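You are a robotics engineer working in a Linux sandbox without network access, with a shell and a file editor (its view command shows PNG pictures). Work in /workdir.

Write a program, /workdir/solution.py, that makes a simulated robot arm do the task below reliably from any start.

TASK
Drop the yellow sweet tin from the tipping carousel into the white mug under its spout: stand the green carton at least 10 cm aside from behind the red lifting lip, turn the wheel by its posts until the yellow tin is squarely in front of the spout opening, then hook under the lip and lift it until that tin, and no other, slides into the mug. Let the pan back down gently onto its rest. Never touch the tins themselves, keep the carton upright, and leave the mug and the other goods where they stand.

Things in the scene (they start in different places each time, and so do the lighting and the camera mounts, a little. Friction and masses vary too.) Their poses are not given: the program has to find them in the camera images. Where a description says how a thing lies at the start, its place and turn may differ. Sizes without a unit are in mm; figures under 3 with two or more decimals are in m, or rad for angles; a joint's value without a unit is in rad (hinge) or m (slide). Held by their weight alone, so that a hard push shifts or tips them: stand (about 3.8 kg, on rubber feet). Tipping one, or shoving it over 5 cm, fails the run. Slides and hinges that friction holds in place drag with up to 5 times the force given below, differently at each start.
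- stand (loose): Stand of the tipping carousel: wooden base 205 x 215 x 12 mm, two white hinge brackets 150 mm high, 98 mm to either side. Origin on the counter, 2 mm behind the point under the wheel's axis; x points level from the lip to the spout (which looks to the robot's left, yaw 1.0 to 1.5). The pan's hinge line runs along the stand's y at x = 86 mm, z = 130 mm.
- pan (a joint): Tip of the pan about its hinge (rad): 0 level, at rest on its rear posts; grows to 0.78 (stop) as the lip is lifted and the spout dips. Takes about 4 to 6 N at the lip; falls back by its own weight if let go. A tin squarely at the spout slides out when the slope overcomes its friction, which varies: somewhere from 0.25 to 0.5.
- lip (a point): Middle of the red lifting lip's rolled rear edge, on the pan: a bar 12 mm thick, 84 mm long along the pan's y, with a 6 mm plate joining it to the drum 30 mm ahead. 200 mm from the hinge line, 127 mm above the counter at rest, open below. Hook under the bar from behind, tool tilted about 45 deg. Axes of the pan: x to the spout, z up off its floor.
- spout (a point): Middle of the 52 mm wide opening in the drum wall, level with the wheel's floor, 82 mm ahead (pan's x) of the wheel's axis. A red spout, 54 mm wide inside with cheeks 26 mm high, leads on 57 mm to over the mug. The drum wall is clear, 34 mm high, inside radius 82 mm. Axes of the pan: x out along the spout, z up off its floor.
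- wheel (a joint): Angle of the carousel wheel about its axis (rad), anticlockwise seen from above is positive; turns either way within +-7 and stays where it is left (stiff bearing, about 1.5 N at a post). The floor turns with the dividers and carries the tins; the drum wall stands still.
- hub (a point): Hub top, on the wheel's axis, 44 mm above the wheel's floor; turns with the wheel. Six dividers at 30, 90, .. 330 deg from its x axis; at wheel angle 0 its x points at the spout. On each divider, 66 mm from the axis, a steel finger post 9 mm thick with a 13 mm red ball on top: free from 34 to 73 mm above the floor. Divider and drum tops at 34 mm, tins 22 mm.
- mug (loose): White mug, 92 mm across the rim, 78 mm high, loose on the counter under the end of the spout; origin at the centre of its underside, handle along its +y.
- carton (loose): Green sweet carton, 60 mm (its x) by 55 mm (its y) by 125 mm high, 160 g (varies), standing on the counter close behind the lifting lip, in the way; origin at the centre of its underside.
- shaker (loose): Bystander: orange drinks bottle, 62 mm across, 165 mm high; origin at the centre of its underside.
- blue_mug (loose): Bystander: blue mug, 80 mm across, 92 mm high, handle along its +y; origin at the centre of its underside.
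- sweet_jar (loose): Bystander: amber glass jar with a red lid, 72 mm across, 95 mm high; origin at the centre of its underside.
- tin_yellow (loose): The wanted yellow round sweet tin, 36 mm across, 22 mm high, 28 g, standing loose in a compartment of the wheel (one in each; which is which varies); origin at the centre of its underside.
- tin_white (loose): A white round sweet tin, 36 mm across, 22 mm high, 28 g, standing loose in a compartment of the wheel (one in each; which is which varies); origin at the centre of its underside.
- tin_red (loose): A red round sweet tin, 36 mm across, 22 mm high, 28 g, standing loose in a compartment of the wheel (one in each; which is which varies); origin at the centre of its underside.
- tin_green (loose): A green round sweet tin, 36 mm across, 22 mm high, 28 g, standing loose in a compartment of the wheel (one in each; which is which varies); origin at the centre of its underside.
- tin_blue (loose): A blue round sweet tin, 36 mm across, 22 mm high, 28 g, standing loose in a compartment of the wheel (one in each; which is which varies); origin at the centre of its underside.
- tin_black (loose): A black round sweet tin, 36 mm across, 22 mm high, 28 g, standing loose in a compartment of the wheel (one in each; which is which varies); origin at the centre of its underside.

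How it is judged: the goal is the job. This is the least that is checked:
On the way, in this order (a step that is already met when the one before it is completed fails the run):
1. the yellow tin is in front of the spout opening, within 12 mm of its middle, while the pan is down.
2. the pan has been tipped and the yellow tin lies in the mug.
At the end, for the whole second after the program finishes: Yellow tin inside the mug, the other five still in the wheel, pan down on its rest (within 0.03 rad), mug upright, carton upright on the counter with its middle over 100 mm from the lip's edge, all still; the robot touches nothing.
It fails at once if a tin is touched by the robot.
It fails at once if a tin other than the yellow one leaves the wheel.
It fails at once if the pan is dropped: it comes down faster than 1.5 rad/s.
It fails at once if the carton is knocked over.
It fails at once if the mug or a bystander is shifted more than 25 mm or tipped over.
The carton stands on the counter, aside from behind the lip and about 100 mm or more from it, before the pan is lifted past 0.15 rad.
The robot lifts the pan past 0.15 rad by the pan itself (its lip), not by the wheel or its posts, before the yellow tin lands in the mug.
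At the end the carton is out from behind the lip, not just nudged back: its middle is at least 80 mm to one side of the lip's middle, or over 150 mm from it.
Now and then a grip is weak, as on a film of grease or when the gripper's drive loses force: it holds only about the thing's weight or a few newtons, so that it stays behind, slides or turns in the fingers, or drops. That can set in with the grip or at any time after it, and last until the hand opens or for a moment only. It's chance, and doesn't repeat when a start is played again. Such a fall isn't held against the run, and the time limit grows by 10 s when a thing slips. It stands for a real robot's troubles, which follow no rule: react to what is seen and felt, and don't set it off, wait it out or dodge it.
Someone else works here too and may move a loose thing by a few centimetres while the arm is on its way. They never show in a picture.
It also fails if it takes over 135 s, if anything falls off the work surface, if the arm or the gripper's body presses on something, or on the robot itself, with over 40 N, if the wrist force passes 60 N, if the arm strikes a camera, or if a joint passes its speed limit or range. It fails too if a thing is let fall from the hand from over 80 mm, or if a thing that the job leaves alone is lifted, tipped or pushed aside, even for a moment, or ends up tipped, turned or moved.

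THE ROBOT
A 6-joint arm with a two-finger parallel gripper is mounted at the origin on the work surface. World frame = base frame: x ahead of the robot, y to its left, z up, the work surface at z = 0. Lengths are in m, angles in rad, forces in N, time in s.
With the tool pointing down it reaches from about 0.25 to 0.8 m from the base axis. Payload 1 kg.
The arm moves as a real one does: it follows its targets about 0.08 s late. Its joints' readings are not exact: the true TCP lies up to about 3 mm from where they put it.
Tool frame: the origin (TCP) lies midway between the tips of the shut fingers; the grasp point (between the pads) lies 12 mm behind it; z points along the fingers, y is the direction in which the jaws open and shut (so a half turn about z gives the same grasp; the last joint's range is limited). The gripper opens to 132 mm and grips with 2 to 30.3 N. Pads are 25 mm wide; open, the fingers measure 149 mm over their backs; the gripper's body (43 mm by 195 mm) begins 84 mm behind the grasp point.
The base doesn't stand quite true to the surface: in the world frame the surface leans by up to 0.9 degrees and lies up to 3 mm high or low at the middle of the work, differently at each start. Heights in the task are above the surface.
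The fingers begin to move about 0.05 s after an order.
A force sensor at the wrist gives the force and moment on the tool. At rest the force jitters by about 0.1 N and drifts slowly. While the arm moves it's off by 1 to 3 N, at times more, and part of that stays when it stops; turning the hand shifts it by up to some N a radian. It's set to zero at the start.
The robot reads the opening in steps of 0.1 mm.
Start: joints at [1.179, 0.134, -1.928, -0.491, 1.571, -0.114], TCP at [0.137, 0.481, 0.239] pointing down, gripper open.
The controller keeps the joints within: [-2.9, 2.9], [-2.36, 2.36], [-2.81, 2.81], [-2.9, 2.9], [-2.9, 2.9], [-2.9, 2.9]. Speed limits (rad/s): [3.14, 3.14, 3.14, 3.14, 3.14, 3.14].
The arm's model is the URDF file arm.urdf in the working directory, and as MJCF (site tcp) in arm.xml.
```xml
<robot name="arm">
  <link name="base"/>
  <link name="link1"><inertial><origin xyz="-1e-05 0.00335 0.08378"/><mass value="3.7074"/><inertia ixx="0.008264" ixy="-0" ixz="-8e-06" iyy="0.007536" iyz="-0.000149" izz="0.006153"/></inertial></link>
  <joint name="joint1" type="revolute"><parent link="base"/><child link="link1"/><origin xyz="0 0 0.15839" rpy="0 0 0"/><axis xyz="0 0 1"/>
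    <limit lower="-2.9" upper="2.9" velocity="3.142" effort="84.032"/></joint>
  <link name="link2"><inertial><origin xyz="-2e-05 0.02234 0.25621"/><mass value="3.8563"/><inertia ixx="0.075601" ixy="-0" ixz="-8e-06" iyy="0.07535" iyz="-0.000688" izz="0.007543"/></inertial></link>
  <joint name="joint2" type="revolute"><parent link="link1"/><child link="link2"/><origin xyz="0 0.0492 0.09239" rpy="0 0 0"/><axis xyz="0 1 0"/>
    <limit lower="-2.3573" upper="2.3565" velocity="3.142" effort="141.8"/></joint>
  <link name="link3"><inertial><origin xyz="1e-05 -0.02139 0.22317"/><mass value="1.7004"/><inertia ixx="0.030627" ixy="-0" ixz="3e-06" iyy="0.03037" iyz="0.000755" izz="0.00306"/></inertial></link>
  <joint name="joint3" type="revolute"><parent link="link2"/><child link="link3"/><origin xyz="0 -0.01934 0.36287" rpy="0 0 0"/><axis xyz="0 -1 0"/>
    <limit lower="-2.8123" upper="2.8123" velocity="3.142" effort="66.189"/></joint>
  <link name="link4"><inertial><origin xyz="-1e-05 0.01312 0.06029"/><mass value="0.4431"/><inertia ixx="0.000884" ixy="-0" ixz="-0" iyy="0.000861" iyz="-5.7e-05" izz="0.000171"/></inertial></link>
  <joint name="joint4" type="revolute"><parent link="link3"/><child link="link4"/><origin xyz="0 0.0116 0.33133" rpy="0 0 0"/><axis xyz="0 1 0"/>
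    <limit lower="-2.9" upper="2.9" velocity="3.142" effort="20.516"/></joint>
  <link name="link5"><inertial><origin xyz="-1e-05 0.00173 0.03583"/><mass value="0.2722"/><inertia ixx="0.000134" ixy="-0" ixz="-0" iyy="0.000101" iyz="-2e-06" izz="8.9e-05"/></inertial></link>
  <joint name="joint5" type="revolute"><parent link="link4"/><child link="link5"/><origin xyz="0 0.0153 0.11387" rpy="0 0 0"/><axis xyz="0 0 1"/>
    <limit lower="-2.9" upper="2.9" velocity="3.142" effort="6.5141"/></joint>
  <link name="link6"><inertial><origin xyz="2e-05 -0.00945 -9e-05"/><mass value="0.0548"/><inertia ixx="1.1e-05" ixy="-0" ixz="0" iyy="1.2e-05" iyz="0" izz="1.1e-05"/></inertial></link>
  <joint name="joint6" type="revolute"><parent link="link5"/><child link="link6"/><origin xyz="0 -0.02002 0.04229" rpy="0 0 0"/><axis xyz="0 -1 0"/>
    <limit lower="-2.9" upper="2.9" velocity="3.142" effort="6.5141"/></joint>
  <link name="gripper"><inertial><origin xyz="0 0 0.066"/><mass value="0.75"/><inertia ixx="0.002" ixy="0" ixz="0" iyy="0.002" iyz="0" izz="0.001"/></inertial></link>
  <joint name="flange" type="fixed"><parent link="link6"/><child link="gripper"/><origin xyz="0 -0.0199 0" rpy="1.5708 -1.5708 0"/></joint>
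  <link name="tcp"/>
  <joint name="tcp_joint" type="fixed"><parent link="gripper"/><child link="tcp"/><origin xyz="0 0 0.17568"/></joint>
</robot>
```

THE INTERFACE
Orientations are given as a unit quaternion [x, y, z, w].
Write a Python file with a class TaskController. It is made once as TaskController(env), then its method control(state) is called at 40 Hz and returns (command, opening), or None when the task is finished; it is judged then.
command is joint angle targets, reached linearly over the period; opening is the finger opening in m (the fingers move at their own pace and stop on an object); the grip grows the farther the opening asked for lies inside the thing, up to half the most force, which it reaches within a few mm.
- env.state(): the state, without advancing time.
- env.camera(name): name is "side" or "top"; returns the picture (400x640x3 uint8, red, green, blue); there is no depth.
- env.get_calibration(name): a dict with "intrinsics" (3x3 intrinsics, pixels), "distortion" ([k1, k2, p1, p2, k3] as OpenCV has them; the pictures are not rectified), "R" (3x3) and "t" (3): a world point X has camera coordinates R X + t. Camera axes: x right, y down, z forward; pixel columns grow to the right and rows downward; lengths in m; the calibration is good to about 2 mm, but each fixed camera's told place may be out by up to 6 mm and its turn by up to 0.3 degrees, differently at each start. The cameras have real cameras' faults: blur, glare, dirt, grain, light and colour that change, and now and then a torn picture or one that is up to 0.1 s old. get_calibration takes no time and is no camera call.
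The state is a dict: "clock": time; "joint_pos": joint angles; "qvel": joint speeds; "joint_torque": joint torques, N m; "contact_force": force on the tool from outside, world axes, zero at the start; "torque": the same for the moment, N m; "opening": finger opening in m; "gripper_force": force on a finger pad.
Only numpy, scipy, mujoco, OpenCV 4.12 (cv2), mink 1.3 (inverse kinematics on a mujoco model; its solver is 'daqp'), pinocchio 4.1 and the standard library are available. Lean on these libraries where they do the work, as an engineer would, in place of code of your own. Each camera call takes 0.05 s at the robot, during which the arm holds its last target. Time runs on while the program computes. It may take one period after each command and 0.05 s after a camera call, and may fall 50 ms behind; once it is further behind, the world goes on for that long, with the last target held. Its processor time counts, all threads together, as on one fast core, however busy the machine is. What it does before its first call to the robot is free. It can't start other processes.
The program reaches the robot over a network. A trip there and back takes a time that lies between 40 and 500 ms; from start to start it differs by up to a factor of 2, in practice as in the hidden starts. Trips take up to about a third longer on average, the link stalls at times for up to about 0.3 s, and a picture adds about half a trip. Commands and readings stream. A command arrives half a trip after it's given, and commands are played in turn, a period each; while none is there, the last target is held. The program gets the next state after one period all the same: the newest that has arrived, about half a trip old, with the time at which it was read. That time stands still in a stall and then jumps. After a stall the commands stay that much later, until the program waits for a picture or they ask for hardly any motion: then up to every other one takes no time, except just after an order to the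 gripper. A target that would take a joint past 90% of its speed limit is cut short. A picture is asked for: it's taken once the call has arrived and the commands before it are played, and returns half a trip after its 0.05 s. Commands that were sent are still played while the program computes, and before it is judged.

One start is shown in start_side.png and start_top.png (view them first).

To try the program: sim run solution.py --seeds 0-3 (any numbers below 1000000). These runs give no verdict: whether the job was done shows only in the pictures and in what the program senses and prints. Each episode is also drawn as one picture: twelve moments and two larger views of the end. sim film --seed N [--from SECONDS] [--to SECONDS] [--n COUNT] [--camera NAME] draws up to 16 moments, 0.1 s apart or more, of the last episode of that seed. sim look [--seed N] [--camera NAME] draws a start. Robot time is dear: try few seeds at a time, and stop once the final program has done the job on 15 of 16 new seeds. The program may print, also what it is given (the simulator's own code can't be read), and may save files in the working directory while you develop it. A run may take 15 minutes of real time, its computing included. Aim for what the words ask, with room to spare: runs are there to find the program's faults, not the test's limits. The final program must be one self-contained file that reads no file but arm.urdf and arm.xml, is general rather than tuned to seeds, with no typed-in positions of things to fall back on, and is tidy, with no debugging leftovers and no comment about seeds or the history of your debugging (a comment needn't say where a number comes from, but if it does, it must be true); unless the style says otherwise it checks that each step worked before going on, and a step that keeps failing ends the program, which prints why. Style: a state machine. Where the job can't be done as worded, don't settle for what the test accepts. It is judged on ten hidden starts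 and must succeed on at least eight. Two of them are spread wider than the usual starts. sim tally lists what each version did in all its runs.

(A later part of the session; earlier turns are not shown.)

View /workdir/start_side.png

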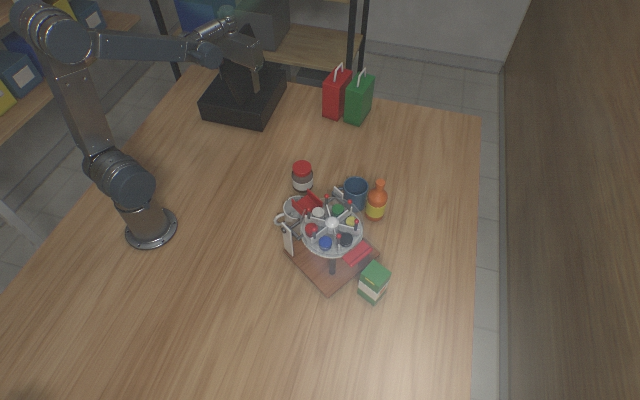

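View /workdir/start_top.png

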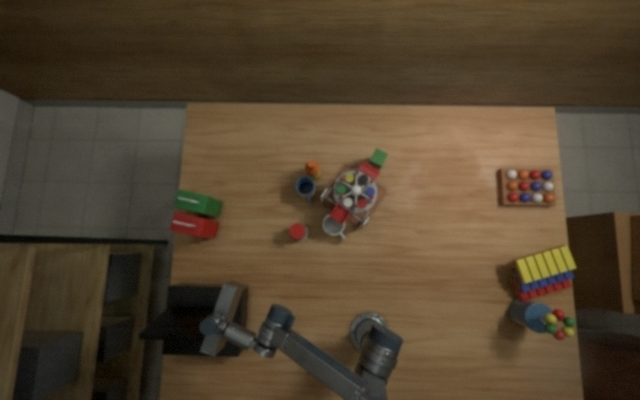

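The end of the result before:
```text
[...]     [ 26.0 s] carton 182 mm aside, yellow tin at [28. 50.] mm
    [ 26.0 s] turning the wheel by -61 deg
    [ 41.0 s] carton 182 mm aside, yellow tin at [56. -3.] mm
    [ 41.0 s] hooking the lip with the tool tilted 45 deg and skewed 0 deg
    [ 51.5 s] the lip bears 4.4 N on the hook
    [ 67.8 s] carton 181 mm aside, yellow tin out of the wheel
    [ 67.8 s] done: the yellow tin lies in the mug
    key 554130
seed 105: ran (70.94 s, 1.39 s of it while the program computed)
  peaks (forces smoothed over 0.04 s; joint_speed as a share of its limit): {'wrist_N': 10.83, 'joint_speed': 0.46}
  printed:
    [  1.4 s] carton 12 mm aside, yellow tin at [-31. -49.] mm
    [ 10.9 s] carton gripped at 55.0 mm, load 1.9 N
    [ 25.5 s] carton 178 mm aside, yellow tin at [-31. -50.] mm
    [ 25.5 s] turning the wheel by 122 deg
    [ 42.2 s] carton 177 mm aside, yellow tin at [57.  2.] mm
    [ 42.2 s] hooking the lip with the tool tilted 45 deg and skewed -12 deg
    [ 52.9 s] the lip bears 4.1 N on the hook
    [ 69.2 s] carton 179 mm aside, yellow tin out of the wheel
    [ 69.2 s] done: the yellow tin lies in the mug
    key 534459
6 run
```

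```bash
cd /workdir; cat > ends.py <<'E'
import sys,glob,cv2,numpy as np
T=[]
for s in sys.argv[1:]:
    f=sorted(glob.glob(f'pics/film_*_{s}.png'),key=lambda f:int(f.split('_')[1]))[-1];im=cv2.imread(f)
    z=np.hstack([cv2.resize(im[810:1000,230:470],None,fx=2,fy=2,interpolation=cv2.INTER_CUBIC),im[745:1125,790:1070]])
    z=np.clip(z*(235/np.percentile(z,99.5)),0,255).astype('u1');cv2.putText(z,s,(5,25),0,.8,(255,255,255),2);T.append(z)
while len(T)%2:T.append(T[0]*0)
cv2.imwrite('a.png',np.vstack([np.hstack(T[i:i+2]) for i in range(0,len(T),2)]))
E
python ends.py 100 101 102 103 104 105; cp a.png c.png; python plot.py 534603; sed -i 's/r=E.carton_under_hand(q,sc);f=last\[-1\];print(f. {t:.0f} carton.,/r=E.carton_moved(q,sc);f=last[-1];print(f" {t:.0f} carton",r,/' t4.py; OMP_NUM_THREADS=1 python t4.py 552025 562535 530821 534603 554130 534459
```

View /workdir/c.png

View /workdir/b.png

```text
552025
 0 scene  [0.22, 0.35, 0.25, 0.16] gap [-0.7 -2.2] [ 0.1 -1. ] pose [563.1   0.4] [132.9  19.5] mug [151.8   0.6] tin [-30.7  48.7]
 5 carton False 0.81 0.27 [-0.1 -0.6]
 24 scene  [0.22, 0.35, 0.24, 0.2] gap [-0.   0.1] [ 0.2 -1.1] pose [563.1   0.4] [133.   19.6] mug [151.8  -0.3] tin [-30.7  48.9]
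 28 moved False 1.0 0.37 [0.1 0.1]
 40 scene  [0.22, 0.37, 0.26, 0.19] gap [-0.2 -0.2] [-0.  -1.5] pose [563.    0.3] [132.8  12.8] mug [151.2  -0.3] tin [56.9 -5.6]
 44 moved False 0.51 0.38 [0.1 0.3]
 53 scene  [0.22, 0.36, 0.27, 0.19] gap [ 0.  -0.1] [ 0.2 -1.3] pose [563.1   0.3] [132.9  16.3] mug [152.1  -0.2] tin [57.4 -2.3]
 58 hidden
 80 scene  [0.22, 0.35, 0.25, 0.19] gap [-0.8  0.7] [0.1 0.1] pose [562.6   0.7] [132.8  16.9] mug [151.   -0.3] tin None
562535
 0 scene  [0.27, 0.34, 0.27, 0.17] gap [0.8 7.2] [-2.1  0.3] pose [567.5 164.1] [148.1  26.3] mug [151.1   1.3] tin [27.1 49.8]
 5 carton False 0.76 0.33 [2.8 0.7]
 23 scene  [0.26, 0.34, 0.28, 0.24] gap [0.5 0.7] [-2.   0.3] pose [567.8 164.4] [148.2  26.1] mug [151.1   4.2] tin [27.3 50.2]
 26 moved False 1.0 0.35 [-0.1 -0.3]
 36 scene  [0.25, 0.36, 0.28, 0.25] gap [ 0.4 -0. ] [-2.6 -0. ] pose [567.7 164.2] [148.   20.9] mug [151.2   4.4] tin [55.6 -4.2]
 40 moved False 0.4 0.4 [-0.2 -1.9]
 62 scene  [0.27, 0.37, 0.28, 0.24] gap [-0.6 -0.5] [-2.9  0.4] pose [567.2 163.9] [147.9  21.3] mug [152.4   5.8] tin None
530821
 0 scene  [0.28, 0.31, 0.21, 0.13] gap [ 3.4 17. ] [-0.3 -0.4] pose [542.5 123.2] [139.9  23.1] mug [153.8  -3.8] tin [-27.8 -49. ]
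 5 carton False 0.86 0.22 [ 0.1 -0. ]
 25 scene  [0.25, 0.31, 0.19, 0.26] gap [0.3 0.4] [ 0.1 -0.6] pose [542.6 123.4] [140.  23.] mug [153.7  -4. ] tin [-28.1 -48.7]
 29 moved False 0.99 0.3 [ 0.1 -0. ]
 42 scene  [0.23, 0.3, 0.19, 0.26] gap [ 0.1 -0.3] [ 0.2 -0.2] pose [542.5 123.1] [140.2  27.5] mug [153.8  -5.1] tin [56.7  4.8]
 46 hidden
 69 scene  [0.24, 0.32, 0.18, 0.27] gap [-0.6 -0.8] [-0.2 -0.2] pose [542. 123.] [139.9  27.4] mug [152.   -5.2] tin None
534603
 0 scene  [0.26, 0.39, 0.35, 0.16] gap [8.4 2.8] [ 0.2 -1.2] pose [499.9 161.3] [156.9  41.3] mug [149.6  -4.5] tin [ 28.5 -49.9]
 5 carton False 0.73 0.38 [ 0.9 -0.2]
 24 scene  [0.25, 0.38, 0.29, 0.2] gap [-0.1 -0.2] [ 0.3 -1.5] pose [499.9 161. ] [156.6  41.2] mug [150.2  -3.1] tin [ 29.  -49.7]
 29 moved False 0.84 0.4 [0.1 0.2]
 40 scene  [0.23, 0.38, 0.29, 0.2] gap [-0.5  0. ] [ 0.1 -1.8] pose [499.7 161.1] [156.5  34.4] mug [150.1  -3.1] tin [56.7 -6.5]
 44 moved False 0.6 0.39 [0.2 0. ]
 54 scene  [0.24, 0.38, 0.29, 0.2] gap [ 0.1 -0.2] [ 0.3 -1.7] pose [500. 161.] [156.6  40.8] mug [150.1  -3.3] tin [57.6 -0.3]
 58 moved False 0.54 0.47 [0.2 0.2]
 81 scene  [0.24, 0.39, 0.29, 0.2] gap [-1.   0.1] [0.1 0.1] pose [499.3 161.1] [156.4  41.8] mug [149.9  -2.4] tin None
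554130
 0 scene  [0.26, 0.26, 0.25, 0.2] gap [0.4 2.4] [-1.1  1.2] pose [529.3  14.5] [134.4  13.9] mug [153.2  -3.6] tin [27.7 49.8]
 5 carton False 0.81 0.38 [ 1.3 -2.9]
 24 scene  [0.23, 0.27, 0.27, 0.25] gap [0.  0.6] [-0.9  0.9] pose [529.4  14.6] [134.5  13.7] mug [151.9  -1.5] tin [27.5 49.9]
 28 moved False 0.99 0.28 [-0.3 -0.2]
 39 scene  [0.25, 0.28, 0.26, 0.25] gap [-0.4  0.7] [-0.7  0.7] pose [529.2  14.7] [134.6  10.8] mug [151.7  -1.7] tin [56.3 -3. ]
 44 hidden
 66 scene  [0.27, 0.28, 0.26, 0.25] gap [-0.8  0.6] [-1.1  0.9] pose [529.1  14.5] [134.4  10.9] mug [151.4  -2.9] tin None
534459
 0 scene  [0.27, 0.39, 0.27, 0.18] gap [7.7 9.9] [2.2 0.2] pose [549.6 164.2] [147.5  24.7] mug [155.4   0. ] tin [-31.2 -49.3]
 5 carton False 0.77 0.39 [ 0.8 -1.3]
 24 scene  [0.23, 0.39, 0.27, 0.21] gap [-0.1 -0.6] [1.4 0.3] pose [549.6 163.9] [147.3  24.8] mug [155.4   0. ] tin [-30.9 -49.7]
 28 moved False 0.98 0.41 [0.  0.2]
 41 scene  [0.24, 0.38, 0.27, 0.21] gap [ 0.2 -1.1] [1.2 0.2] pose [549.8 163.8] [147.2  27.5] mug [156.    0.2] tin [56.8  1.7]
 45 moved False 0.37 0.42 [-0.2 -0.3]
 68 scene  [0.24, 0.39, 0.27, 0.21] gap [ 0.1 -0.3] [ 1.1 -0.2] pose [549.7 164.1] [147.5  27.2] mug [155.8  -0.1] tin None
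```

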